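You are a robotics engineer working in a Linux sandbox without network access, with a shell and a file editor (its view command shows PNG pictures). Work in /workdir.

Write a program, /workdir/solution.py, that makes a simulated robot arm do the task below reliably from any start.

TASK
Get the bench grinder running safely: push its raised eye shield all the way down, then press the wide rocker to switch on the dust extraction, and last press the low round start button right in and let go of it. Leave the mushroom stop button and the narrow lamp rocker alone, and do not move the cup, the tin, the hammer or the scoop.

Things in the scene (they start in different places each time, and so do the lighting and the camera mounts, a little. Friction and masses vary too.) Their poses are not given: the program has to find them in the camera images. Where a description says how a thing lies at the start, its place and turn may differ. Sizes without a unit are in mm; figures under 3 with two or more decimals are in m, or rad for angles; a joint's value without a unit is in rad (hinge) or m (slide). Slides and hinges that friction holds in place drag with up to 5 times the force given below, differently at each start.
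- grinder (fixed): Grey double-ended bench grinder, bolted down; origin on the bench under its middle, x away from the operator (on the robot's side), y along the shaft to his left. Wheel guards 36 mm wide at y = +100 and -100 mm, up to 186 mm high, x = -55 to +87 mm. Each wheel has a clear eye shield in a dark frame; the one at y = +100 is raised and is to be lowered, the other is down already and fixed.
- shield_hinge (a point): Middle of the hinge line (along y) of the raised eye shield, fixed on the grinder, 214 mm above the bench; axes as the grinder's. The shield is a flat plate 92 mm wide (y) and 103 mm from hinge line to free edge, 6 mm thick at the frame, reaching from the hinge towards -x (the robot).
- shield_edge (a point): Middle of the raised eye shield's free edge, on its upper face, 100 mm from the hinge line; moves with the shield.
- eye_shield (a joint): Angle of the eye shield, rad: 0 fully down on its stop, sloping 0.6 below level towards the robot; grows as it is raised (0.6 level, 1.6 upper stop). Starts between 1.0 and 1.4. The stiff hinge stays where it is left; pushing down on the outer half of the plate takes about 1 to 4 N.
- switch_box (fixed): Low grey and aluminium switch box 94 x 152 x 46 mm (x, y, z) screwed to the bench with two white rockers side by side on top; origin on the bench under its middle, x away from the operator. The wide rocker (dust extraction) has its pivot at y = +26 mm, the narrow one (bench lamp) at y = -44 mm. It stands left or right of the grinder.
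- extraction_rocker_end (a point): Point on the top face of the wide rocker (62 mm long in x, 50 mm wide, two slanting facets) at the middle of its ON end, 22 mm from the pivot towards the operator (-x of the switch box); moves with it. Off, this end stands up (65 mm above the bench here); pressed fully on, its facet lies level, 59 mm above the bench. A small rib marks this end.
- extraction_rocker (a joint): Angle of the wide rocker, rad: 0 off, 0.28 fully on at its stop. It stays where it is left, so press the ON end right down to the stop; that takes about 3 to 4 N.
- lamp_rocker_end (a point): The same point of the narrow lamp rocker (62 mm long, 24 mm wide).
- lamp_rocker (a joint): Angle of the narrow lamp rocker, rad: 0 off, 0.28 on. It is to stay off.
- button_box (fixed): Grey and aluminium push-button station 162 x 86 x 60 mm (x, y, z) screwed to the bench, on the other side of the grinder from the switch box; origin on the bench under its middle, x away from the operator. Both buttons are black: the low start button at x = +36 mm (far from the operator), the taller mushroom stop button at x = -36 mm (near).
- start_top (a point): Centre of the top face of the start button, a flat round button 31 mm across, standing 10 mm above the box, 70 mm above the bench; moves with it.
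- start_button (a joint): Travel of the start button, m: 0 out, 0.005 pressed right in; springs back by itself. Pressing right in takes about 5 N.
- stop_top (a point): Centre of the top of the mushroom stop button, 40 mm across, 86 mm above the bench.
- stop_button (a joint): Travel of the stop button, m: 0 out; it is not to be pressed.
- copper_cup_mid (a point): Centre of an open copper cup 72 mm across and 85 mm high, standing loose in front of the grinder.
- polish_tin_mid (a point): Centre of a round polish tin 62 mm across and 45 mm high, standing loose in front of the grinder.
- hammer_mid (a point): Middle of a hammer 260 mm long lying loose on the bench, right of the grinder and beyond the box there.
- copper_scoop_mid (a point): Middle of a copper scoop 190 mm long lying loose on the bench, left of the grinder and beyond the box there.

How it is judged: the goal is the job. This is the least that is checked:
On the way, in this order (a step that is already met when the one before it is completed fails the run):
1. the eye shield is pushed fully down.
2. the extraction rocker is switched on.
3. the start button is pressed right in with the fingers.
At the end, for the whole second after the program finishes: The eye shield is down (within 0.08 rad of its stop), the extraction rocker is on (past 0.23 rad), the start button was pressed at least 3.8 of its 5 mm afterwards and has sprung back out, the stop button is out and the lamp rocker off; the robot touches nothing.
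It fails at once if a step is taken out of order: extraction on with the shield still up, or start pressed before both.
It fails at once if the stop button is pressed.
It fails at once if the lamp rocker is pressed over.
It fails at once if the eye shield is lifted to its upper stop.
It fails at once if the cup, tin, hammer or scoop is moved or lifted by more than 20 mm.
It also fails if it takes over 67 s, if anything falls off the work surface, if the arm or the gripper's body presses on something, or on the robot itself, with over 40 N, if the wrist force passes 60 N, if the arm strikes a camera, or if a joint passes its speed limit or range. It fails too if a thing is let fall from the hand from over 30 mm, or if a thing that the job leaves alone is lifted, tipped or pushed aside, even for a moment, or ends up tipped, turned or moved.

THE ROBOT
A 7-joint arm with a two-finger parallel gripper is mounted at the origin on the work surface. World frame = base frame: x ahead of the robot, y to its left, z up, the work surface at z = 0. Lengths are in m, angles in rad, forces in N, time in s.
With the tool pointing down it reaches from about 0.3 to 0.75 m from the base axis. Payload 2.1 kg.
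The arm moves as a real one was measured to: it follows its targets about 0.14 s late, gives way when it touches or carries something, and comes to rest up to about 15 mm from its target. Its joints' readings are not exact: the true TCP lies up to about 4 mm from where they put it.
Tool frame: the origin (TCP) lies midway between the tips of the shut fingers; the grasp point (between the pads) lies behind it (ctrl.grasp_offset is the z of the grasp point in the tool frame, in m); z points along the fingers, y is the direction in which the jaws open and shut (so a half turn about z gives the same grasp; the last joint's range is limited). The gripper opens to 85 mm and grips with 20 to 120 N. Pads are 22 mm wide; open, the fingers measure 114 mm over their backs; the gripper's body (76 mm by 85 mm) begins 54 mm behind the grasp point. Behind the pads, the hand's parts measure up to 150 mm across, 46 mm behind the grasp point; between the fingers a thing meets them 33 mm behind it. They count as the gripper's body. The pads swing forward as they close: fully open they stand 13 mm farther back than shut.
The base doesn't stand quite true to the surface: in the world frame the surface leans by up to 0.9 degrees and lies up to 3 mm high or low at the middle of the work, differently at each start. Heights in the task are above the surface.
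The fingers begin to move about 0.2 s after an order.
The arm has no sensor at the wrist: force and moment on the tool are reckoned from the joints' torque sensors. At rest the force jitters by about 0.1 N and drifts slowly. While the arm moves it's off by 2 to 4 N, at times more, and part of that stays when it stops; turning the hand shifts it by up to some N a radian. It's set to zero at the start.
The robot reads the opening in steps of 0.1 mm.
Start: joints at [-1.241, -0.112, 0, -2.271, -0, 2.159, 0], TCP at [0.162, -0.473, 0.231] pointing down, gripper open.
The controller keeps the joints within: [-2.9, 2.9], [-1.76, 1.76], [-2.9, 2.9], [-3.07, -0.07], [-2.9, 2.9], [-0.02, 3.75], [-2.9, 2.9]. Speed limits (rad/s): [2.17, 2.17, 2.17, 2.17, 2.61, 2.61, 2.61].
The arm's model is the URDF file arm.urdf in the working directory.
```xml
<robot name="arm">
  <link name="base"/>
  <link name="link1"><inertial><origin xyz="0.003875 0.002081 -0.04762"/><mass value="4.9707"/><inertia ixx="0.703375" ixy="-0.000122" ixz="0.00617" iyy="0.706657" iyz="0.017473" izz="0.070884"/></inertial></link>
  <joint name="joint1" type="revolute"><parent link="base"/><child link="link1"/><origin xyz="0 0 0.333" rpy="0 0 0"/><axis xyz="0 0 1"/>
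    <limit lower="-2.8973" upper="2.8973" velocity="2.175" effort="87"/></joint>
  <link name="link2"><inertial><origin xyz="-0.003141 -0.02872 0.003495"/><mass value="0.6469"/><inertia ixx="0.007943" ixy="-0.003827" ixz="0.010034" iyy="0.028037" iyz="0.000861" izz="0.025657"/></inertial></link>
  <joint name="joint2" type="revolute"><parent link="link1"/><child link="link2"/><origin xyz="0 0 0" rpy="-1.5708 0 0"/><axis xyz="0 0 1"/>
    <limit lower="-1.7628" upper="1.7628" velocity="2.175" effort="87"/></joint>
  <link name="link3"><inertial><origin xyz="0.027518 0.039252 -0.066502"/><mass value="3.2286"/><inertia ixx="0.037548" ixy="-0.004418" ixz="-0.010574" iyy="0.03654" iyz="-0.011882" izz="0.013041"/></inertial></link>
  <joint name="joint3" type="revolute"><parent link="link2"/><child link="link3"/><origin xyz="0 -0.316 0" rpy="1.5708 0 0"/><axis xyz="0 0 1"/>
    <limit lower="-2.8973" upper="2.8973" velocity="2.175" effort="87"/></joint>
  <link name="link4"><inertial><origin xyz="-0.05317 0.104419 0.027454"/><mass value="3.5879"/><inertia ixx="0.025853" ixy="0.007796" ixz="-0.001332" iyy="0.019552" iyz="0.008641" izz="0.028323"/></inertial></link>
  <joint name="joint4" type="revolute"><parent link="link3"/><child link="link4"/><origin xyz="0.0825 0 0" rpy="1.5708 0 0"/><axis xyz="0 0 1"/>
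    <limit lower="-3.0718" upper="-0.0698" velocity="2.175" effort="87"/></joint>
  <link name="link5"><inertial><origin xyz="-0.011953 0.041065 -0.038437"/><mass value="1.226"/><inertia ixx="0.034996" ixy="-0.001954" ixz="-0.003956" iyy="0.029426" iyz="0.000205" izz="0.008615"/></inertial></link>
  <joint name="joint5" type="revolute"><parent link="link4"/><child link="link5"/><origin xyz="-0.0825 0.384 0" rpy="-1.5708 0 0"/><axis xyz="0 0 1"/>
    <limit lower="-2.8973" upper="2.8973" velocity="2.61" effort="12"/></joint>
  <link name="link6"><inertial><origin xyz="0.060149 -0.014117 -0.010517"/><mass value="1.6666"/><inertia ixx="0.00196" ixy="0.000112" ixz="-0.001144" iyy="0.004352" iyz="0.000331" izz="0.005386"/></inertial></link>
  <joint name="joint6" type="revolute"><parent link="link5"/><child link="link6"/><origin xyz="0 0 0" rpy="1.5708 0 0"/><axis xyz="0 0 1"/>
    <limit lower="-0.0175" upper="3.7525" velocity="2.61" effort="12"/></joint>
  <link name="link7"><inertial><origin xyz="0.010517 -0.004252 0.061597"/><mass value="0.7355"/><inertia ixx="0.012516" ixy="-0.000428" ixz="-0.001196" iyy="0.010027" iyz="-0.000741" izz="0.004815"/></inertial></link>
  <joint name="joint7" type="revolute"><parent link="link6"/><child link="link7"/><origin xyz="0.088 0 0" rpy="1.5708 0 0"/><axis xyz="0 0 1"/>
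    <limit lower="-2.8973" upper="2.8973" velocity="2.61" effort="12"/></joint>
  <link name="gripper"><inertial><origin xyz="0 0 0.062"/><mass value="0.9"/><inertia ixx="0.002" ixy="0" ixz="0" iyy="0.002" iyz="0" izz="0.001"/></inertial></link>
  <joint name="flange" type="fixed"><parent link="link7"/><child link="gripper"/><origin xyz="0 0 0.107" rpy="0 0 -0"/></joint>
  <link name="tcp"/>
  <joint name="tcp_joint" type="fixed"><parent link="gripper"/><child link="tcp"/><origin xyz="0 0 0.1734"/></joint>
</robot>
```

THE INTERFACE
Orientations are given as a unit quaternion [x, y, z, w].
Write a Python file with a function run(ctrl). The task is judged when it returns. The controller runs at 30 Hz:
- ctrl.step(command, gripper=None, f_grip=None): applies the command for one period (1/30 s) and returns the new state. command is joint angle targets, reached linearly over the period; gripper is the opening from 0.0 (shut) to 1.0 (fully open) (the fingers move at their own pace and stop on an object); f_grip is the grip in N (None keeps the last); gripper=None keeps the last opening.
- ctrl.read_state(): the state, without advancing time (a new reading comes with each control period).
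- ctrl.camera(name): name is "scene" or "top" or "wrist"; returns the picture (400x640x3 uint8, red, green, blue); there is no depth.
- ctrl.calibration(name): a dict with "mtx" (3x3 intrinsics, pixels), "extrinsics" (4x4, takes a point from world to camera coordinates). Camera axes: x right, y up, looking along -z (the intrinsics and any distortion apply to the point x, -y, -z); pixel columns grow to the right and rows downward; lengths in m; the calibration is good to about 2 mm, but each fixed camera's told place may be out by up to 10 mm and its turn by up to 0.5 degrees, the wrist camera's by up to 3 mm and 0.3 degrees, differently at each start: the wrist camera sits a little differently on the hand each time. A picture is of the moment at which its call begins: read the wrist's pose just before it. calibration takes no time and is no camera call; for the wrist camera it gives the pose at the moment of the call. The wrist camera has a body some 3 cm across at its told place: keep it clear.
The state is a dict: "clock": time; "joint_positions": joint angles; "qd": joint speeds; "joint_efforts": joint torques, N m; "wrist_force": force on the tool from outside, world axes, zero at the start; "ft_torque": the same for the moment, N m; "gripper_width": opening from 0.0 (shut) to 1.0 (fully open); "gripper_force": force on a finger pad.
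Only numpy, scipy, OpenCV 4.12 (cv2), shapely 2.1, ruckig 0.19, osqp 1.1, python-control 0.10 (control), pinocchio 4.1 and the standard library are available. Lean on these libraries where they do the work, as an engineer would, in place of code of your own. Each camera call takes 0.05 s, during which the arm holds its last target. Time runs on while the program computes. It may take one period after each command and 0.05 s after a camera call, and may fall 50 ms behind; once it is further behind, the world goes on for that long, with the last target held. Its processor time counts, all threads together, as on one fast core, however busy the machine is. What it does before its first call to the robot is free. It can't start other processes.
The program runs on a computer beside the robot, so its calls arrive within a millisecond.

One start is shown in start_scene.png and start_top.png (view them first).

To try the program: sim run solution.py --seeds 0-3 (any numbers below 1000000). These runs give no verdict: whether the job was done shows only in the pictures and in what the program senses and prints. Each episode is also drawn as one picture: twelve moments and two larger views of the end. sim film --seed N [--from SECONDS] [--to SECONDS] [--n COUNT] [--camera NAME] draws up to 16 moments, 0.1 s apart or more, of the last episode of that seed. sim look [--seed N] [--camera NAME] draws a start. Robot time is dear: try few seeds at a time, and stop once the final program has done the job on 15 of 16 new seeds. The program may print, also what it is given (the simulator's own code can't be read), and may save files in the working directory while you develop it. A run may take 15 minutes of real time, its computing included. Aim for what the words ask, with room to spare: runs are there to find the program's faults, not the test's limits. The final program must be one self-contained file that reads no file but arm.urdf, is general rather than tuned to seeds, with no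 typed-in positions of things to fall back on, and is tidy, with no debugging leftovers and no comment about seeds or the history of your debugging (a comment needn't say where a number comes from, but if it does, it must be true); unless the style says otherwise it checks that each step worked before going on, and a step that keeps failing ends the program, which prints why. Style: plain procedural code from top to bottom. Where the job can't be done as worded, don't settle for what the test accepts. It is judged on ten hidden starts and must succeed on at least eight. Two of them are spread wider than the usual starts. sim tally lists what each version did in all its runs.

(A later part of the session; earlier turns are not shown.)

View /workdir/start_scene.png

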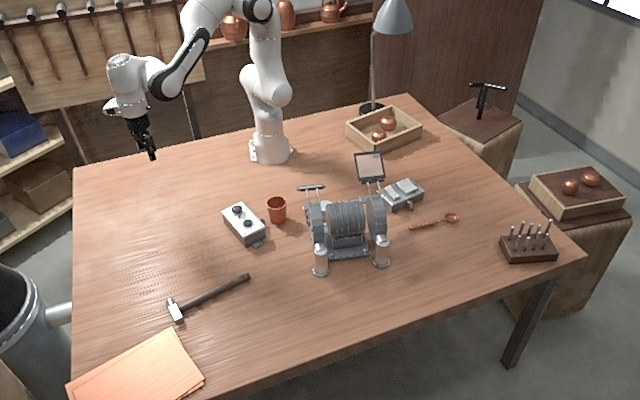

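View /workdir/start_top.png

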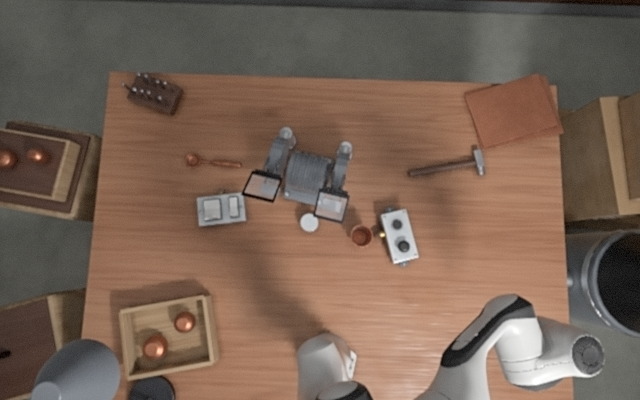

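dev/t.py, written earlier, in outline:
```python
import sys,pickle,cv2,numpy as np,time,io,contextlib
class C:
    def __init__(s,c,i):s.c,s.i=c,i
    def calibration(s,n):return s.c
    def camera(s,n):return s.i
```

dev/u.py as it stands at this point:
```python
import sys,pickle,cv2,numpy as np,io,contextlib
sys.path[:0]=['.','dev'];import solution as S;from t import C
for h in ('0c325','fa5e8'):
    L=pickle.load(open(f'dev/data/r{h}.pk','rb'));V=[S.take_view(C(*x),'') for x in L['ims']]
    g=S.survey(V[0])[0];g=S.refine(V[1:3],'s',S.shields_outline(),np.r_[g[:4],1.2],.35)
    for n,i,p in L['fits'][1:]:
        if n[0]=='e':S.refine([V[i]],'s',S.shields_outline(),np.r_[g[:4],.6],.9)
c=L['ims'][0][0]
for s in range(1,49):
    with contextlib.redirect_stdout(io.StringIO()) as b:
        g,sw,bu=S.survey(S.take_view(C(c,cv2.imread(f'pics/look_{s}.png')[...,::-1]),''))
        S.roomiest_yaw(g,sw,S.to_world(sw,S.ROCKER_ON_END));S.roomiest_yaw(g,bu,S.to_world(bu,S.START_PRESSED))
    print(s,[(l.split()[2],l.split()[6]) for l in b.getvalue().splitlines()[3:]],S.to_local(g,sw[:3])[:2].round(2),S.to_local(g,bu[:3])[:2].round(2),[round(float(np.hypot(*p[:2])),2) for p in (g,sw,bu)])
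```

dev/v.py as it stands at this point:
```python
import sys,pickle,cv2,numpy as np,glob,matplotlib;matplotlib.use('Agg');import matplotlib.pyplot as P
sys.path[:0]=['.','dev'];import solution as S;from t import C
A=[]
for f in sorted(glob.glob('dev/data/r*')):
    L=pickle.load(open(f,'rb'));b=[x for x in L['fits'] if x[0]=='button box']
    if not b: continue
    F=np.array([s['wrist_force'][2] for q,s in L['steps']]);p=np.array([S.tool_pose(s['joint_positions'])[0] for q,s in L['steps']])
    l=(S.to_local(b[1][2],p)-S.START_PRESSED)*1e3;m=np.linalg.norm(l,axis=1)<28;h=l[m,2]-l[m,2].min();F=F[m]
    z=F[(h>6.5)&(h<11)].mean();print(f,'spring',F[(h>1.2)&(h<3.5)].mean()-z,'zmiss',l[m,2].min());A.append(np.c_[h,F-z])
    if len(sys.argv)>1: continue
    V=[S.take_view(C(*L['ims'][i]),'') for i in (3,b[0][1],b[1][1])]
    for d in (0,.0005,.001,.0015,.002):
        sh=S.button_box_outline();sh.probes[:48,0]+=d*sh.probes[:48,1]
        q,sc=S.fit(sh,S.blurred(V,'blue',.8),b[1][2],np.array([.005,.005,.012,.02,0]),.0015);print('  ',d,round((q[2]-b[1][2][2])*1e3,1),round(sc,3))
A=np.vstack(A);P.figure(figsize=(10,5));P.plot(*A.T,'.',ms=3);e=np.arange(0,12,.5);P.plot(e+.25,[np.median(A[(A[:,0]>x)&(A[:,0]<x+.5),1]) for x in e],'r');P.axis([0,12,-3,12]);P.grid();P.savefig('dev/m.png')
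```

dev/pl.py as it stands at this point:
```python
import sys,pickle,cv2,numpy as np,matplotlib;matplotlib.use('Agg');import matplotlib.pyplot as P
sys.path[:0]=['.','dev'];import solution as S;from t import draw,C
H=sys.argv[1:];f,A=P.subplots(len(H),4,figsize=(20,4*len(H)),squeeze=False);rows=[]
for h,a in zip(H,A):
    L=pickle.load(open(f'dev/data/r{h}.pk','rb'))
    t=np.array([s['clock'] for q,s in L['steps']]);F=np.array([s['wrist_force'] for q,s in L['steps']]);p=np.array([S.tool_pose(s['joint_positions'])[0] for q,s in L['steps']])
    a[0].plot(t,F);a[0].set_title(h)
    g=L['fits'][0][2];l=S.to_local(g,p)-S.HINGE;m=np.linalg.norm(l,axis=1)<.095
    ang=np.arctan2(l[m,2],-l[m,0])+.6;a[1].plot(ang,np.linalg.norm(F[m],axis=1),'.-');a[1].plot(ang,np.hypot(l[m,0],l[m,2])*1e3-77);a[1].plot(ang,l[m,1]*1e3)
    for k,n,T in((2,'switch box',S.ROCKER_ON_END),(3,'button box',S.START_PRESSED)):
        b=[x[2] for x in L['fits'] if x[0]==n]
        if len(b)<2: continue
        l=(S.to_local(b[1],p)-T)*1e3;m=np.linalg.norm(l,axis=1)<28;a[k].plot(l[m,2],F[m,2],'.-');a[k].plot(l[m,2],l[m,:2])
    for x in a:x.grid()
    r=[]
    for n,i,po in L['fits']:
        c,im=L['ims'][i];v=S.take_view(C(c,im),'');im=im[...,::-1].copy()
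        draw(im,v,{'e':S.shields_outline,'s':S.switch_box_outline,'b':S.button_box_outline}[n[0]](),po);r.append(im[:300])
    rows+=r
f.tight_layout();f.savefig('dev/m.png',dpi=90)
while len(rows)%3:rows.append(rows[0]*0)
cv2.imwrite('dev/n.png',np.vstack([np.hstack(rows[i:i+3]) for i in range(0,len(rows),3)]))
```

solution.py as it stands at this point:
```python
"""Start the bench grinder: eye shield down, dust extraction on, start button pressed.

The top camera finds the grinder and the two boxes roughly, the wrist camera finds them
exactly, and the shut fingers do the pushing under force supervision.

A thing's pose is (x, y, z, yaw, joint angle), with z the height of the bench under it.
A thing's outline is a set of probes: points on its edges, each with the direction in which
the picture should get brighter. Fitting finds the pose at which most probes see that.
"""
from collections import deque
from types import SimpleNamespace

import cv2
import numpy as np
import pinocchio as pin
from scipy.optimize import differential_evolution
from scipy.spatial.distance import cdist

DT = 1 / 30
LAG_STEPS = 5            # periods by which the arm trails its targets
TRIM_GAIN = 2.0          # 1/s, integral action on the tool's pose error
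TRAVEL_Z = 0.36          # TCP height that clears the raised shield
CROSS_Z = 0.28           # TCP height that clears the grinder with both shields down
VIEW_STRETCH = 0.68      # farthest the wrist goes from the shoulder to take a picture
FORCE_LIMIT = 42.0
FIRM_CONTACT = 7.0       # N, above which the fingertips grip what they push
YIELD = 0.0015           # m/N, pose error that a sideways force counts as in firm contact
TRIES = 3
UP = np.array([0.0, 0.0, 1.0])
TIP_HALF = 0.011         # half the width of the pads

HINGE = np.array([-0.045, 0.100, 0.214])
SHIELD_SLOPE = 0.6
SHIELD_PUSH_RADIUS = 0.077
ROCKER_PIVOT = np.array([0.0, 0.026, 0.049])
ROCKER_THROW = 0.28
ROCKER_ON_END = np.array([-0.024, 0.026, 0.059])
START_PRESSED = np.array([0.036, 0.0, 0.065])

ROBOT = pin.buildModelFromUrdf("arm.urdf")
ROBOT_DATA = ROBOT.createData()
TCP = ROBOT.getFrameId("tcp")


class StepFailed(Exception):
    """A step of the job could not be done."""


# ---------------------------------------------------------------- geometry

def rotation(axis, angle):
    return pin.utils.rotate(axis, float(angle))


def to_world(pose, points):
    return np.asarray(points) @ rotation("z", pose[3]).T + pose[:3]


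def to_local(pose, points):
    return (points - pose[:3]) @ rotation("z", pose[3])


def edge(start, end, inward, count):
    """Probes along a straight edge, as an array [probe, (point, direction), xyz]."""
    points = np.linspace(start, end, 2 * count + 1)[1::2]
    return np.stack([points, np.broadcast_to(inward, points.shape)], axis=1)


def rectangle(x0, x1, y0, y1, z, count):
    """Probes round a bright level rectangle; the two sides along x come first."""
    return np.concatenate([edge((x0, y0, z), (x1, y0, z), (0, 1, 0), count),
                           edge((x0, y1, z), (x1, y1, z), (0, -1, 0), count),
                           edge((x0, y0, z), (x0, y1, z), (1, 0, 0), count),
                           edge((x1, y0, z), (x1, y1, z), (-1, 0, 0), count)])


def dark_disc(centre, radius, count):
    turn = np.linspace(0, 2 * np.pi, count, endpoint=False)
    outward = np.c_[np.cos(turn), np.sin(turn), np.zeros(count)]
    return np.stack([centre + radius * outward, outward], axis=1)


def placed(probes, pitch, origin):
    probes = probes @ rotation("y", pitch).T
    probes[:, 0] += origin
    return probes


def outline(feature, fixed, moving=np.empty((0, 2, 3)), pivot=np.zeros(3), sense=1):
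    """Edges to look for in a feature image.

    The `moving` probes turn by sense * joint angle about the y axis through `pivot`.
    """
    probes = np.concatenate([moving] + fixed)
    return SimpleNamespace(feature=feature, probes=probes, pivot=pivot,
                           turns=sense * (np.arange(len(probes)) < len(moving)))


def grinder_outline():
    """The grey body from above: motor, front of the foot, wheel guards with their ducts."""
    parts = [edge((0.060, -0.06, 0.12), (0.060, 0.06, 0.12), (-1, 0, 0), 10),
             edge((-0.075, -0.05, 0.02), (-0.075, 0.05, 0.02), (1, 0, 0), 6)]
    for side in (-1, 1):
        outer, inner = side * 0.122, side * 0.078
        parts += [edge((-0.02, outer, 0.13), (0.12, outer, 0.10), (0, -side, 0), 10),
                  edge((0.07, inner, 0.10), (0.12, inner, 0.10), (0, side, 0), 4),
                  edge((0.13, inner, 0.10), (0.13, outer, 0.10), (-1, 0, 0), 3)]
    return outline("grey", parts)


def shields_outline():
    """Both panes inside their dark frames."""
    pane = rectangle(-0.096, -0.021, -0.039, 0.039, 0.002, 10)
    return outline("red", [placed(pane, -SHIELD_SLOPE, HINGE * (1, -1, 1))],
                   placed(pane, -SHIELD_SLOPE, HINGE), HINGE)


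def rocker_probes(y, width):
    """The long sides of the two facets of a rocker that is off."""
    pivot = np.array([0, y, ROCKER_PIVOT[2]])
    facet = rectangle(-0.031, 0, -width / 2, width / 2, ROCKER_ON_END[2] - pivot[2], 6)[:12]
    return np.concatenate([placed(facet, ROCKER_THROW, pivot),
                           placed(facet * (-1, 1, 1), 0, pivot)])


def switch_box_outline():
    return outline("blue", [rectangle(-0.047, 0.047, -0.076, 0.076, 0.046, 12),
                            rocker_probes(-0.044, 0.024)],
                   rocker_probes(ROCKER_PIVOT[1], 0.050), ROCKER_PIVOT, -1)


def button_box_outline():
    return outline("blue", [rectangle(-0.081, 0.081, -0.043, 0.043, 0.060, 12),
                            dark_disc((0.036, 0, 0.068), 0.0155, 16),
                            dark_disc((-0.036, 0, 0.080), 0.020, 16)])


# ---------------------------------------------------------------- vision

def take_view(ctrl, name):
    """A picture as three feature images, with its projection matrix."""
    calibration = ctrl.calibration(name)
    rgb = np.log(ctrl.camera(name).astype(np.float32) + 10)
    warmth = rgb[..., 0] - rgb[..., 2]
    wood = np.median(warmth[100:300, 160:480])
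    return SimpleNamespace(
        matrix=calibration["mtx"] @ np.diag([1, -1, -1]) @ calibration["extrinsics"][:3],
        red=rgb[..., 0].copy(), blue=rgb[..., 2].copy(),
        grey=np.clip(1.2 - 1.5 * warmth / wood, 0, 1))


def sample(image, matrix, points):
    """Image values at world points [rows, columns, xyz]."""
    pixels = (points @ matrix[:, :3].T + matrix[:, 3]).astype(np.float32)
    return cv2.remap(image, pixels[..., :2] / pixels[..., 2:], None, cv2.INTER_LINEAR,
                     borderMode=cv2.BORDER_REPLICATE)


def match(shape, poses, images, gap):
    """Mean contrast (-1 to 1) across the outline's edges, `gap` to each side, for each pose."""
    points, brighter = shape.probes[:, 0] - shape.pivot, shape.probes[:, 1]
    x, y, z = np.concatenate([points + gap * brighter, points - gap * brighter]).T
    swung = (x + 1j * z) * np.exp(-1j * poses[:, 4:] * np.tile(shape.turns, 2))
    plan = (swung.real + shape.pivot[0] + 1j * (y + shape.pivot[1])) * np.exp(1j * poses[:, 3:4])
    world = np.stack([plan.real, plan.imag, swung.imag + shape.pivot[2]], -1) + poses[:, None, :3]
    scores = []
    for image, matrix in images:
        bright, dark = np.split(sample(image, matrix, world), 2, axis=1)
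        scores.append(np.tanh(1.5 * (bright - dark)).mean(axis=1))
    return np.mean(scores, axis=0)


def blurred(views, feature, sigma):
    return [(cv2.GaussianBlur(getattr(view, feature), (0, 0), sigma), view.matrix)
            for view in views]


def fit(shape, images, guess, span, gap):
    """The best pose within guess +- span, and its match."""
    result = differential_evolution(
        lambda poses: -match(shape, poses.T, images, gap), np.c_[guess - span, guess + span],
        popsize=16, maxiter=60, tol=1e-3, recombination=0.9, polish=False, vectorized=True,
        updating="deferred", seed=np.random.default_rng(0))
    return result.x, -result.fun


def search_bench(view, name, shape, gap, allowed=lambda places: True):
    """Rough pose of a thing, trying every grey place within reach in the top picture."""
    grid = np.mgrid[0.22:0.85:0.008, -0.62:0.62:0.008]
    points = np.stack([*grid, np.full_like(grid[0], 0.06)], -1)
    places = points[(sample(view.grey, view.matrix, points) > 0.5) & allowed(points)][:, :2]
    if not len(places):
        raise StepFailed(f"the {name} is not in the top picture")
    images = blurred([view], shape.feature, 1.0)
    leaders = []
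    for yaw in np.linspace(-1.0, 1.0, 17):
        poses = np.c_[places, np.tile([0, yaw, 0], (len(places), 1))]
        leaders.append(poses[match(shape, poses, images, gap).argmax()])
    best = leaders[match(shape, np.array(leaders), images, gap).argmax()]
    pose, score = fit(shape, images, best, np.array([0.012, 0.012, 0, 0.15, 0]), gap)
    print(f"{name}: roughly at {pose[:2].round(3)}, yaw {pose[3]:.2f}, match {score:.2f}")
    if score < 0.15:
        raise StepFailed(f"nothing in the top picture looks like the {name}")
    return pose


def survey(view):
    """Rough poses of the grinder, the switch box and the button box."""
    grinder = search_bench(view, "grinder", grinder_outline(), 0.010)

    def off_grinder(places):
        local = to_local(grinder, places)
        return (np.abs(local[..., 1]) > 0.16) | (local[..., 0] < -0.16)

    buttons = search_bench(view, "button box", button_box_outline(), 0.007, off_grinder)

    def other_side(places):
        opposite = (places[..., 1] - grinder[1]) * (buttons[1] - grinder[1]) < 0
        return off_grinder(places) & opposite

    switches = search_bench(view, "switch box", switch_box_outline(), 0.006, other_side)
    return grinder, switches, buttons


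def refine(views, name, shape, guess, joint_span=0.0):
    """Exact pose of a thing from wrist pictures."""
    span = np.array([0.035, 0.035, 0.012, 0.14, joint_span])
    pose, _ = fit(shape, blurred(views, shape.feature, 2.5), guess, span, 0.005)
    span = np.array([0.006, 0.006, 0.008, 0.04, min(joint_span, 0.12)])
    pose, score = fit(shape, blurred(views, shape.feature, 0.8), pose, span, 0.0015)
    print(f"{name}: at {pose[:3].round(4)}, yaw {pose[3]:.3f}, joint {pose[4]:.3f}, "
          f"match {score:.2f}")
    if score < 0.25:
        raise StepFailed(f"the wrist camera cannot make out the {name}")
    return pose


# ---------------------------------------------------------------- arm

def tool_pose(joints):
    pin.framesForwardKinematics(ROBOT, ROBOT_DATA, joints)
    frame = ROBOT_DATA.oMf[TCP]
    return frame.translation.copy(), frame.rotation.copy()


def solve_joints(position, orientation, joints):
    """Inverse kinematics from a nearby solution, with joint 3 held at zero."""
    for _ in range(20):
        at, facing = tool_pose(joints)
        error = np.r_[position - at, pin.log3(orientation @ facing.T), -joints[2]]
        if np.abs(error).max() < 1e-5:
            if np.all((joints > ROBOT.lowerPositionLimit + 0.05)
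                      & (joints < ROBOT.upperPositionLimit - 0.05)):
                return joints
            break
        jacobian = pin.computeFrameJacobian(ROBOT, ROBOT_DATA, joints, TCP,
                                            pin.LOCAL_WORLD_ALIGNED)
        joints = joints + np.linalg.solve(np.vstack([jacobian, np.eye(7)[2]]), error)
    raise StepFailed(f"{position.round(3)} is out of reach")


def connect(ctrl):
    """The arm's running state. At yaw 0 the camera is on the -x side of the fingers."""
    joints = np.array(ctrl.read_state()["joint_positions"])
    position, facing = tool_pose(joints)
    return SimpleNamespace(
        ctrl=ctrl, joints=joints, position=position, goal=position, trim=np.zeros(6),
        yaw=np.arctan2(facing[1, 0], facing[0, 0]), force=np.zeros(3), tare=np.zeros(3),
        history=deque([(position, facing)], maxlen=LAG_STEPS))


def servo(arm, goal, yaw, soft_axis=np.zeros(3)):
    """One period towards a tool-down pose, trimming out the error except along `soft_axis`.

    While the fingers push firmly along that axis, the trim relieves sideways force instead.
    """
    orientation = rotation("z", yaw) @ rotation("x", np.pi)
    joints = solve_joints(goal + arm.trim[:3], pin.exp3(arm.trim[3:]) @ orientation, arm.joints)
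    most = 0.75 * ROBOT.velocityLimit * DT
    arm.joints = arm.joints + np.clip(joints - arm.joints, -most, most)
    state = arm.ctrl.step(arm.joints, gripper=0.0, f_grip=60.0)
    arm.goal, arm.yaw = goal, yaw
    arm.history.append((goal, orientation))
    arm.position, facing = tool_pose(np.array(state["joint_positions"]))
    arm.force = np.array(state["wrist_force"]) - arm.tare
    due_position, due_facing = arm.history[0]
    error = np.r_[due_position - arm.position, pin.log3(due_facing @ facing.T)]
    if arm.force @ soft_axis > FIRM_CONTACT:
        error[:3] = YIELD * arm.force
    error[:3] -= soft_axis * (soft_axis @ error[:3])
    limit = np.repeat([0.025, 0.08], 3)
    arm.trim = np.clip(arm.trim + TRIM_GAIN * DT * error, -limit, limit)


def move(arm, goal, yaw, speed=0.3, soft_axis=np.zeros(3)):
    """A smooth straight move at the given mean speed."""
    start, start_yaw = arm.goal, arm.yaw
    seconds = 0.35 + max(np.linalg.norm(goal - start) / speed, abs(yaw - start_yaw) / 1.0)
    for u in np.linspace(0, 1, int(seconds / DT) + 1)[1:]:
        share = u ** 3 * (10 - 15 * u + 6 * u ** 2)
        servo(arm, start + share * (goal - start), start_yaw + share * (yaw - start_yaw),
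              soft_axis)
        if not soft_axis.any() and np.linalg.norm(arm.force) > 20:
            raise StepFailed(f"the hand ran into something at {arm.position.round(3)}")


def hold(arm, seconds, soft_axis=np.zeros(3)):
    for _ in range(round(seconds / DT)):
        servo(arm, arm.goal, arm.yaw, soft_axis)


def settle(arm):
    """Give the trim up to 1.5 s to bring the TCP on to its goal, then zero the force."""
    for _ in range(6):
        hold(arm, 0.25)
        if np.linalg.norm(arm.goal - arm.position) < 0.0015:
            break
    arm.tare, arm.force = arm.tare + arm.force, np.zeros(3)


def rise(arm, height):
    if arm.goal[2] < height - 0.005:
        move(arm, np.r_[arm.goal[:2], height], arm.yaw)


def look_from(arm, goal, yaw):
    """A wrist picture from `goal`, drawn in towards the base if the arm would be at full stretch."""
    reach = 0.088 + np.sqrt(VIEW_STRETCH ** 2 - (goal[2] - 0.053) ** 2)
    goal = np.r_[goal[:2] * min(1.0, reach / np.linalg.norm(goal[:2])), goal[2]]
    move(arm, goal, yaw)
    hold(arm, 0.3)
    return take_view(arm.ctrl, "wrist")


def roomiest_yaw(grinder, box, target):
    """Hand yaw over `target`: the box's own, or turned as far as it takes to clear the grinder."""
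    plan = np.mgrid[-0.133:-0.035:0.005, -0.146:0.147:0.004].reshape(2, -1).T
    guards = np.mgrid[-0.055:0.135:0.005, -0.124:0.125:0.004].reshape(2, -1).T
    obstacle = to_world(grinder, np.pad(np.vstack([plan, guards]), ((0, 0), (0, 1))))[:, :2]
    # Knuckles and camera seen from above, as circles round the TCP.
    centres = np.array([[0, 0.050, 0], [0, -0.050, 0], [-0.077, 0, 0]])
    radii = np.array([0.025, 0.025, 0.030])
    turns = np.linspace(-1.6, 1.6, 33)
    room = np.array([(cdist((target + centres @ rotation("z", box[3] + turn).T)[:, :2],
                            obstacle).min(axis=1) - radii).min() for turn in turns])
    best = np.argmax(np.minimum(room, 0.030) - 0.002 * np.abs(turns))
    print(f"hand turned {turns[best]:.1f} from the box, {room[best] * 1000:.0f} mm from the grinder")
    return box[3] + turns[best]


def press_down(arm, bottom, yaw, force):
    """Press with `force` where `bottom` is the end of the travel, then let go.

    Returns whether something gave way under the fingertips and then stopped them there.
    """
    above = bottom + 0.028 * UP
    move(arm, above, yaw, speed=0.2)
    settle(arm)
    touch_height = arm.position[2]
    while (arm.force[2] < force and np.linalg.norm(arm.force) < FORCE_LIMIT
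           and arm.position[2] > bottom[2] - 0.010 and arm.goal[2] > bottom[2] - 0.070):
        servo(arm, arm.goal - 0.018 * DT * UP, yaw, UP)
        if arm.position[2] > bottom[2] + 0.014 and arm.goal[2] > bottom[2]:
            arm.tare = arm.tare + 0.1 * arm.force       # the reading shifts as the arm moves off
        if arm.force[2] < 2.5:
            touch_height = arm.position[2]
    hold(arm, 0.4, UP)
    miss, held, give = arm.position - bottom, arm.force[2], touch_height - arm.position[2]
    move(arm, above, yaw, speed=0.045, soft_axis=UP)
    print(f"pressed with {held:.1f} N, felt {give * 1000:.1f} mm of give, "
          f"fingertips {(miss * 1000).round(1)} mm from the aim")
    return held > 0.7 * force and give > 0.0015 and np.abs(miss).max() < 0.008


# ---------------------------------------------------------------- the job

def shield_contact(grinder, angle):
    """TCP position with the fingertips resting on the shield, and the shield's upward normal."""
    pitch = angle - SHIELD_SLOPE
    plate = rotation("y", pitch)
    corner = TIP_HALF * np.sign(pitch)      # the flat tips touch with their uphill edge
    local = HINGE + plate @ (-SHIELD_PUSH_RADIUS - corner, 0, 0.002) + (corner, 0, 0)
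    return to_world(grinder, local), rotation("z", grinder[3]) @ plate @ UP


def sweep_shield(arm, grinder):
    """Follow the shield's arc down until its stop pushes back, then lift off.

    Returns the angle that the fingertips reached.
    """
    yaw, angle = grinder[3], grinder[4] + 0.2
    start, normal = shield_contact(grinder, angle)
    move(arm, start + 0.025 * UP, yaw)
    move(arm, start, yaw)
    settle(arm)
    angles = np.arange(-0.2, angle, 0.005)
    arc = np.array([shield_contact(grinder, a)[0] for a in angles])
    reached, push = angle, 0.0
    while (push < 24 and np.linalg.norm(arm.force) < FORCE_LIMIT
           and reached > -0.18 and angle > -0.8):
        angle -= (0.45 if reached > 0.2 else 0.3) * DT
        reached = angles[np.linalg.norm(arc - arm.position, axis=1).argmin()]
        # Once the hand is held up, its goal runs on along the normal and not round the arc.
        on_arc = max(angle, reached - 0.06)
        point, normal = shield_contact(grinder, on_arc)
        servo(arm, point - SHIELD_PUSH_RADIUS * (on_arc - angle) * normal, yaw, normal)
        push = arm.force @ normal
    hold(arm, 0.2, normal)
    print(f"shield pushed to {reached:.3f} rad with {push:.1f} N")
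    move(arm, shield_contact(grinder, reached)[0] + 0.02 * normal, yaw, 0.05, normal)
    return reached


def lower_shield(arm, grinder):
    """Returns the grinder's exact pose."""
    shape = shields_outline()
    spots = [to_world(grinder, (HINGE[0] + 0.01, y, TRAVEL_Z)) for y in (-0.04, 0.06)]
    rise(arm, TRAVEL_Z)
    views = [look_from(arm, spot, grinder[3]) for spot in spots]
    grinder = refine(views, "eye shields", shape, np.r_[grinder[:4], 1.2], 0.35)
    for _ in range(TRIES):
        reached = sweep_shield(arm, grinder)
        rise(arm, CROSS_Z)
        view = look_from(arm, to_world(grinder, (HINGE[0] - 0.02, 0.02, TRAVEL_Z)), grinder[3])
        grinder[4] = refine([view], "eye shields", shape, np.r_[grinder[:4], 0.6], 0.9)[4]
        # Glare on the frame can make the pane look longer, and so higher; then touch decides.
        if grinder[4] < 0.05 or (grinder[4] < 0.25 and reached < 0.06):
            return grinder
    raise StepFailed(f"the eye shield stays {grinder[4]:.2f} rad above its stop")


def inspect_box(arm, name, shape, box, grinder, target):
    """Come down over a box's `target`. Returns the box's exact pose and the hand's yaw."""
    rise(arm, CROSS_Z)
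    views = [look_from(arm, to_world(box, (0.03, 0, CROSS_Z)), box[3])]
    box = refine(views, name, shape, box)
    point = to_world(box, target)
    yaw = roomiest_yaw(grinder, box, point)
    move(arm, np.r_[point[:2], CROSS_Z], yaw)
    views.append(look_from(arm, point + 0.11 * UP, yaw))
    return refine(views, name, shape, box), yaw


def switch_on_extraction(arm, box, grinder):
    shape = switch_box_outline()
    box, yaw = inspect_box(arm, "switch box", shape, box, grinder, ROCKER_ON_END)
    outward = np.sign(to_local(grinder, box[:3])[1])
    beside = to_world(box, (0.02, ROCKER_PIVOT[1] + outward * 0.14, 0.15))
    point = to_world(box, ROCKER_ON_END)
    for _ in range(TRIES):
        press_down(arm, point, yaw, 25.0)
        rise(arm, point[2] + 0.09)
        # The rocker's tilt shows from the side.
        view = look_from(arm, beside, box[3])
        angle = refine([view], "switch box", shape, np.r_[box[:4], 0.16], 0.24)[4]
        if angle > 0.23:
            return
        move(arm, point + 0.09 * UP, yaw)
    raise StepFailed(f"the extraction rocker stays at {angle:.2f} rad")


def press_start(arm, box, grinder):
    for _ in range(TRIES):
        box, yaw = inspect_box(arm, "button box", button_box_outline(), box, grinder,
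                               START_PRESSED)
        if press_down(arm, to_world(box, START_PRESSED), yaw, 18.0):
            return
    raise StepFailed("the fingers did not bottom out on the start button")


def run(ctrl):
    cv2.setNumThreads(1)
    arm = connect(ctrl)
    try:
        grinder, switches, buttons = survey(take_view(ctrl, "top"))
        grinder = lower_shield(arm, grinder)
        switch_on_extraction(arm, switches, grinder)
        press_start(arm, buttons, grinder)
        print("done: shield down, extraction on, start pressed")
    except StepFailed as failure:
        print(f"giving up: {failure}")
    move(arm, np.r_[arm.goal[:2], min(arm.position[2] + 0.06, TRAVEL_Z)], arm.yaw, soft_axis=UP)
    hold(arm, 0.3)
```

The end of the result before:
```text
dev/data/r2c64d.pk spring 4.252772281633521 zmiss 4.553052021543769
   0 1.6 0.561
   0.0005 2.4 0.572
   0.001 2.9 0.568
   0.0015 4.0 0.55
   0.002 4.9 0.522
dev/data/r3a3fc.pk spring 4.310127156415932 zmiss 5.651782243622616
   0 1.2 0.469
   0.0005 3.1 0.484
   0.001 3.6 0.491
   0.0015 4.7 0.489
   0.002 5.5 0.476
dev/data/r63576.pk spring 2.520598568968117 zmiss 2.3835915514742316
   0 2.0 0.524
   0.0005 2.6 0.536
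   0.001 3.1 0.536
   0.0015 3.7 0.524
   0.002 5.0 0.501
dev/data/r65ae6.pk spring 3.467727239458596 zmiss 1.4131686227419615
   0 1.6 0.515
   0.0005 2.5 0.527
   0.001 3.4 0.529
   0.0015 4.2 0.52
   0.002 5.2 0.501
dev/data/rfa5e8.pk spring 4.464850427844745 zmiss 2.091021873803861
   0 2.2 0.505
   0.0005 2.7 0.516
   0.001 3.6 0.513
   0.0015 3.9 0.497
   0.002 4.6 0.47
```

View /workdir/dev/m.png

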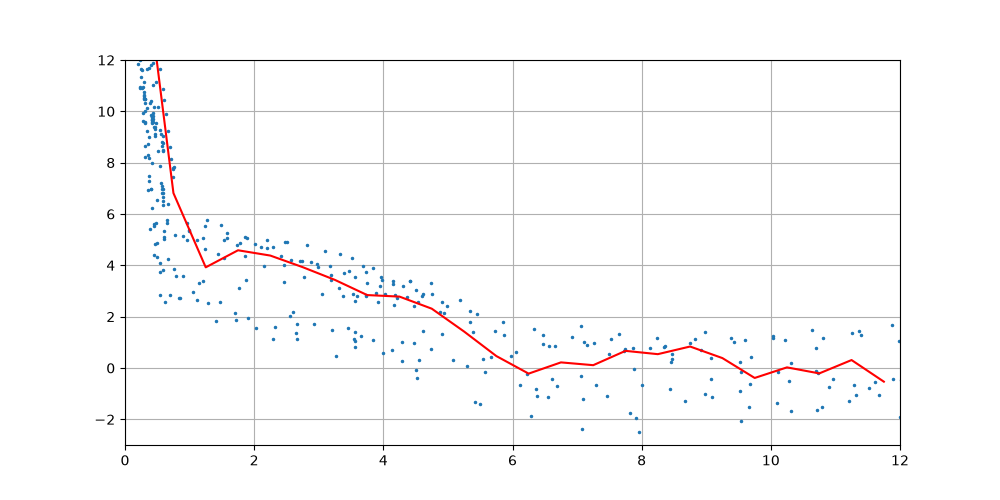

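```bash
cd /workdir; python - <<'E'
s=open('solution.py').read()
def R(a,b):
    global s
    assert a in s,a
    s=s.replace(a,b)
def B(a,b,t):
    global s
    i=s.index(a);j=s.index(b,i);s=s[:i]+t+s[j:]
B('YIELD =','TRIES','YIELD = 0.002            # m/s per N, how fast the goal gives in to a sideways force\n')
R('TIP_HALF =','RED, BLUE, GREY = range(3)      # channels of a feature image\nTIP_HALF =')
R('the picture should get brighter.','one feature of the picture should rise.').__class__
B("A thing's outline is",'"""\nfrom',"""A thing's outline is a set of probes: points on its edges, each with the direction in which a
feature of the picture should rise. Fitting finds the pose at which the probes see that best.
""")
B('def outline(','def grinder_outline','''def outline(fixed, moving=(), pivot=np.zeros(3), sense=1):
    """Edges to look for, from lists of (channel, probes).

    The `moving` ones turn by sense * joint angle about the y axis through `pivot`.
    """
    channels, probes = zip(*fixed, *moving)
    counts = [len(part) for part in probes]
    return SimpleNamespace(probes=np.concatenate(probes), channels=np.repeat(channels, counts),
                           turns=np.repeat([0] * len(fixed) + [sense] * len(moving), counts),
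                           pivot=pivot)


''')
R('outline("grey", parts)','outline([(GREY, part) for part in parts])')
B('def shields_outline','def rocker_probes','''def shields_outline(raised):
    """Both panes inside their dark frames, and the frames' free edges against the bench.

    Glare can wash out a pane's edges, but it leaves the frame grey.
    """
    def shield(hinge, rim_z):
        pane = rectangle(-0.096, -0.021, -0.039, 0.039, 0.002, 10)
        rim = edge((-0.103, -0.046, rim_z), (-0.103, 0.046, rim_z), (1, 0, 0), 14)
        return [(RED, placed(pane, -SHIELD_SLOPE, hinge)),
                (GREY, placed(rim, -SHIELD_SLOPE, hinge))]

    # From above, a raised frame ends at its lower corner and a lowered one at its upper corner.
    return outline(shield(HINGE * (1, -1, 1), 0.003),
                   shield(HINGE, -0.003 if raised else 0.003), HINGE)


''')
B('def switch_box_outline','# -----','''def switch_box_outline():
    return outline([(BLUE, rectangle(-0.047, 0.047, -0.076, 0.076, 0.046, 12)),
                    (BLUE, rocker_probes(-0.044, 0.024))],
                   [(BLUE, rocker_probes(ROCKER_PIVOT[1], 0.050))], ROCKER_PIVOT, -1)


def button_box_outline():
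    return outline([(BLUE, rectangle(-0.080, 0.080, -0.042, 0.042, 0.060, 12)),
                    (BLUE, dark_disc((0.036, 0, 0.068), 0.0155, 16)),
                    (BLUE, dark_disc((-0.036, 0, 0.080), 0.020, 16))])


''')
R('"""A picture as three feature images, with its projection matrix."""','"""A picture\'s features (log red, log blue, greyness) and its projection matrix."""')
B('        red=rgb','\n\ndef sample','        image=np.dstack([rgb[..., 0], rgb[..., 2], np.clip(1.2 - 1.5 * warmth / wood, 0, 1)]))\n')
R('''        bright, dark = np.split(sample(image, matrix, world), 2, axis=1)
''','''        values = sample(image, matrix, world)[:, np.arange(len(x)), np.tile(shape.channels, 2)]
        bright, dark = np.split(values, 2, axis=1)
''')
B('def blurred','def fit','''def blurred(views, sigma):
    return [(cv2.GaussianBlur(view.image, (0, 0), sigma), view.matrix) for view in views]


''')
R('shape.feature, ','')
R('''    places = points[(sample(view.grey, view.matrix, points) > 0.5) & allowed(points)][:, :2]''','''    grey = sample(view.image, view.matrix, points)[..., GREY] > 0.5
    places = points[grey & allowed(points)][:, :2]''')
R('score < 0.25','score < 0.2')
R('''    While the fingers push firmly along that axis, the trim relieves sideways force instead.''','''    The trim rests while the fingers push firmly along that axis, as they cannot slide then.''')
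B('    due_position, due_facing =','    error[:3] -= soft','''    if arm.force @ soft_axis > FIRM_CONTACT:
        return
    due_position, due_facing = arm.history[0]
    error = np.r_[due_position - arm.position, pin.log3(due_facing @ facing.T)]
''')
R('''- arm.tare
''','''- arm.tare
    arm.trace.append((arm.position[2], arm.force[2]))
''')
R('maxlen=LAG_STEPS))','maxlen=LAG_STEPS), trace=[])')
B('def press_down','# -----','''def relief(arm, axis):
    """One period's shift of the goal that eases the sideways force in a firm push."""
    push = arm.force @ axis
    return YIELD * DT * (arm.force - push * axis) * (push > FIRM_CONTACT)


def let_go(arm, axis):
    """Take the load off the fingertips, then lift them clear along `axis`."""
    contact = arm.position
    move(arm, contact + 0.004 * axis, arm.yaw, 0.06, axis)
    move(arm, contact + 0.028 * axis, arm.yaw, 0.06, axis)


def press_down(arm, bottom, yaw, force):
    """Press with `force` where `bottom` is the end of the travel, then let go.

    Returns whether something gave way under the fingertips and then stopped them there.
    """
    move(arm, bottom + 0.028 * UP, yaw, speed=0.12)
    settle(arm)
    arm.trace.clear()
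    while (arm.force[2] < force and np.linalg.norm(arm.force) < FORCE_LIMIT
           and arm.position[2] > bottom[2] - 0.010 and arm.goal[2] > bottom[2] - 0.070):
        servo(arm, arm.goal - 0.018 * DT * UP + relief(arm, UP), yaw, UP)
    hold(arm, 0.4, UP)
    miss, held = arm.position - bottom, arm.force[2]
    let_go(arm, UP)
    # A part that moves resists over the last millimetres before its stop; a rigid lid does not.
    heights, forces = np.array(sorted(arm.trace)).T
    moving, free = (np.interp(heights[0] + np.linspace(*band), heights, forces).mean()
                    for band in ((0.0012, 0.003), (0.006, 0.013)))
    print(f"pressed with {held:.1f} N, resistance on the way {moving - free:.1f} N, "
          f"fingertips {(miss * 1000).round(1)} mm from the aim")
    return held > 0.7 * force and moving - free > 1.0 and np.abs(miss).max() < 0.008


''')
R('''    reached, push = angle, 0.0''','''    reached, push, eased = angle, 0.0, np.zeros(3)''')
R('angle > -0.8','angle > -1.0')
R('''        servo(arm, point - SHIELD''','''        eased = eased + relief(arm, normal)
        servo(arm, point + eased - SHIELD''')
B('    move(arm, shield_contact(grinder, reached)','    return reached','    let_go(arm, normal)\n')
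R('    shape = shields_outline()\n','')
R('"eye shields", shape, np.r_[grinder[:4], 1.2]','"eye shields", shields_outline(True), np.r_[grinder[:4], 1.2]')
R('"eye shields", shape, np.r_[grinder[:4], 0.6], 0.9)[4]','"eye shields", shields_outline(False),\n                            np.r_[grinder[:4], 0.6], 0.9)[4]')
R('''    for _ in range(TRIES):
        box, yaw = inspect_box(arm, "button box", button_box_outline(), box, grinder,
                               START_PRESSED)
''','''    box, yaw = inspect_box(arm, "button box", button_box_outline(), box, grinder, START_PRESSED)
    for _ in range(TRIES):
''')
R('np.array([-0.024, 0.026, 0.059])','np.array([-0.022, 0.026, 0.059])')
R('    cv2.setNumThreads(1)\n','    cv2.setNumThreads(1)\n    np.set_printoptions(suppress=True)\n')
open('solution.py','w').write(s)
E
sed -i "s/'e':S.shields_outline,/'e':lambda:S.shields_outline(po[4]>.8),/" dev/pl.py
cat > dev/u.py <<'E'
import sys,pickle,cv2,numpy as np,io,contextlib,glob
sys.path[:0]=['.','dev'];import solution as S;from t import C
np.set_printoptions(suppress=True,precision=3);rng=np.random.default_rng(1)
for f in sorted(glob.glob('dev/data/r*')):
    L=pickle.load(open(f,'rb'));V=[S.take_view(C(*x),'') for x in L['ims']];print(f)
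    jobs=[(V[1:3],S.shields_outline(True),L['fits'][0][2],1.2,.35),([V[3]],S.shields_outline(False),L['fits'][0][2],.6,.9)]
    for n,sh in(('switch box',S.switch_box_outline()),('button box',S.button_box_outline())):
        b=[x for x in L['fits'] if x[0]==n]
        if b:jobs.append(([V[b[0][1]]],sh,b[0][2],0,0))
        if b and n[0]=='s':jobs.append(([V[b[-1][1]]],sh,b[0][2],.16,.24))
    for v,sh,g,a,sp in jobs:
        p=S.refine(v,'  ',sh,np.r_[g[:4],a],sp)
        with contextlib.redirect_stdout(io.StringIO()):
            Q=[S.refine(v,'',sh,np.r_[g[:4]*(1,1,0,1)+rng.uniform(-1,1,4)*(.025,.025,0,.08),a],sp) for _ in range(8)]
        print('        spread',np.abs(Q-p).max(0)*(1e3,1e3,1e3,1,1))
E
OMP_NUM_THREADS=1 python dev/u.py
```

```text
dev/data/r0c325.pk
  : at [ 0.61  -0.014 -0.001], yaw -0.129, joint 1.245, match 0.66
        spread [0.082 0.081 0.314 0.001 0.004]
  : at [ 0.609 -0.012  0.001], yaw -0.120, joint 0.015, match 0.60
        spread [0.124 0.285 0.233 0.002 0.006]
dev/data/r2c64d.pk
  : at [ 0.677 -0.108 -0.001], yaw -0.340, joint 1.022, match 0.55
        spread [0.138 0.172 0.168 0.001 0.005]
  : at [ 0.678 -0.107  0.001], yaw -0.344, joint 0.021, match 0.48
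        spread [0.087 0.164 0.305 0.001 0.003]
  : at [ 0.449 -0.3   -0.007], yaw -0.678, joint 0.000, match 0.57
        spread [0.086 0.083 0.241 0.002 0.   ]
  : at [ 0.449 -0.301 -0.005], yaw -0.674, joint 0.284, match 0.52
        spread [0.187 0.11  0.298 0.002 0.012]
  : at [0.627 0.248 0.006], yaw -0.408, joint 0.000, match 0.62
        spread [0.111 0.057 0.465 0.003 0.   ]
dev/data/r3a3fc.pk
  : at [ 0.587  0.036 -0.003], yaw 0.329, joint 1.124, match 0.53
        spread [0.15  0.056 0.418 0.002 0.006]
  : at [ 0.587  0.036 -0.002], yaw 0.334, joint 0.023, match 0.44
        spread [0.149 0.137 0.193 0.001 0.005]
  : at [ 0.314  0.35  -0.004], yaw 0.532, joint 0.000, match 0.60
        spread [0.099 0.079 0.708 0.001 0.   ]
  : at [ 0.317  0.35  -0.004], yaw 0.536, joint 0.269, match 0.54
        spread [0.437 0.177 0.456 0.003 0.012]
  : at [ 0.445 -0.268 -0.002], yaw -0.094, joint 0.000, match 0.58
        spread [0.075 0.068 0.373 0.002 0.   ]
dev/data/r63576.pk
  : at [0.692 0.067 0.007], yaw -0.364, joint 1.322, match 0.62
        spread [0.068 0.171 0.137 0.001 0.004]
  : at [0.695 0.062 0.006], yaw -0.406, joint 0.253, match 0.36
        spread [0.062 0.195 0.561 0.    0.005]
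  : at [0.599 0.364 0.005], yaw -0.086, joint 0.000, match 0.56
        spread [0.059 0.053 0.095 0.001 0.   ]
  : at [0.601 0.363 0.005], yaw -0.086, joint 0.304, match 0.48
        spread [0.117 0.138 0.233 0.002 0.014]
  : at [ 0.462 -0.256  0.004], yaw 0.035, joint 0.000, match 0.62
        spread [0.063 0.063 0.238 0.001 0.   ]
dev/data/r65ae6.pk
  : at [0.538 0.08  0.004], yaw -0.183, joint 1.055, match 0.64
        spread [0.072 0.129 0.245 0.001 0.007]
  : at [0.538 0.081 0.002], yaw -0.178, joint 0.024, match 0.51
        spread [0.225 0.366 0.434 0.002 0.01 ]
  : at [ 0.405 -0.241  0.002], yaw -0.325, joint 0.000, match 0.61
        spread [0.141 0.075 0.404 0.003 0.   ]
  : at [ 0.405 -0.242  0.004], yaw -0.325, joint 0.288, match 0.67
        spread [0.052 0.083 0.189 0.001 0.014]
  : at [0.363 0.306 0.001], yaw 0.010, joint 0.000, match 0.58
        spread [0.135 0.111 0.457 0.003 0.   ]
dev/data/rfa5e8.pk
  : at [ 0.641 -0.07   0.   ], yaw 0.154, joint 1.195, match 0.69
        spread [0.113 0.258 0.423 0.001 0.005]
  : at [ 0.64  -0.069  0.001], yaw 0.161, joint 0.006, match 0.61
        spread [0.16  0.148 0.651 0.001 0.008]
  : at [ 0.549 -0.38  -0.004], yaw -0.150, joint 0.000, match 0.50
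        spread [0.092 0.1   0.216 0.003 0.   ]
  : at [ 0.549 -0.38  -0.002], yaw -0.152, joint 0.289, match 0.53
        spread [0.102 0.135 0.158 0.003 0.018]
  : at [0.416 0.232 0.   ], yaw 0.133, joint 0.000, match 0.55
        spread [0.09  0.068 0.343 0.002 0.   ]
```

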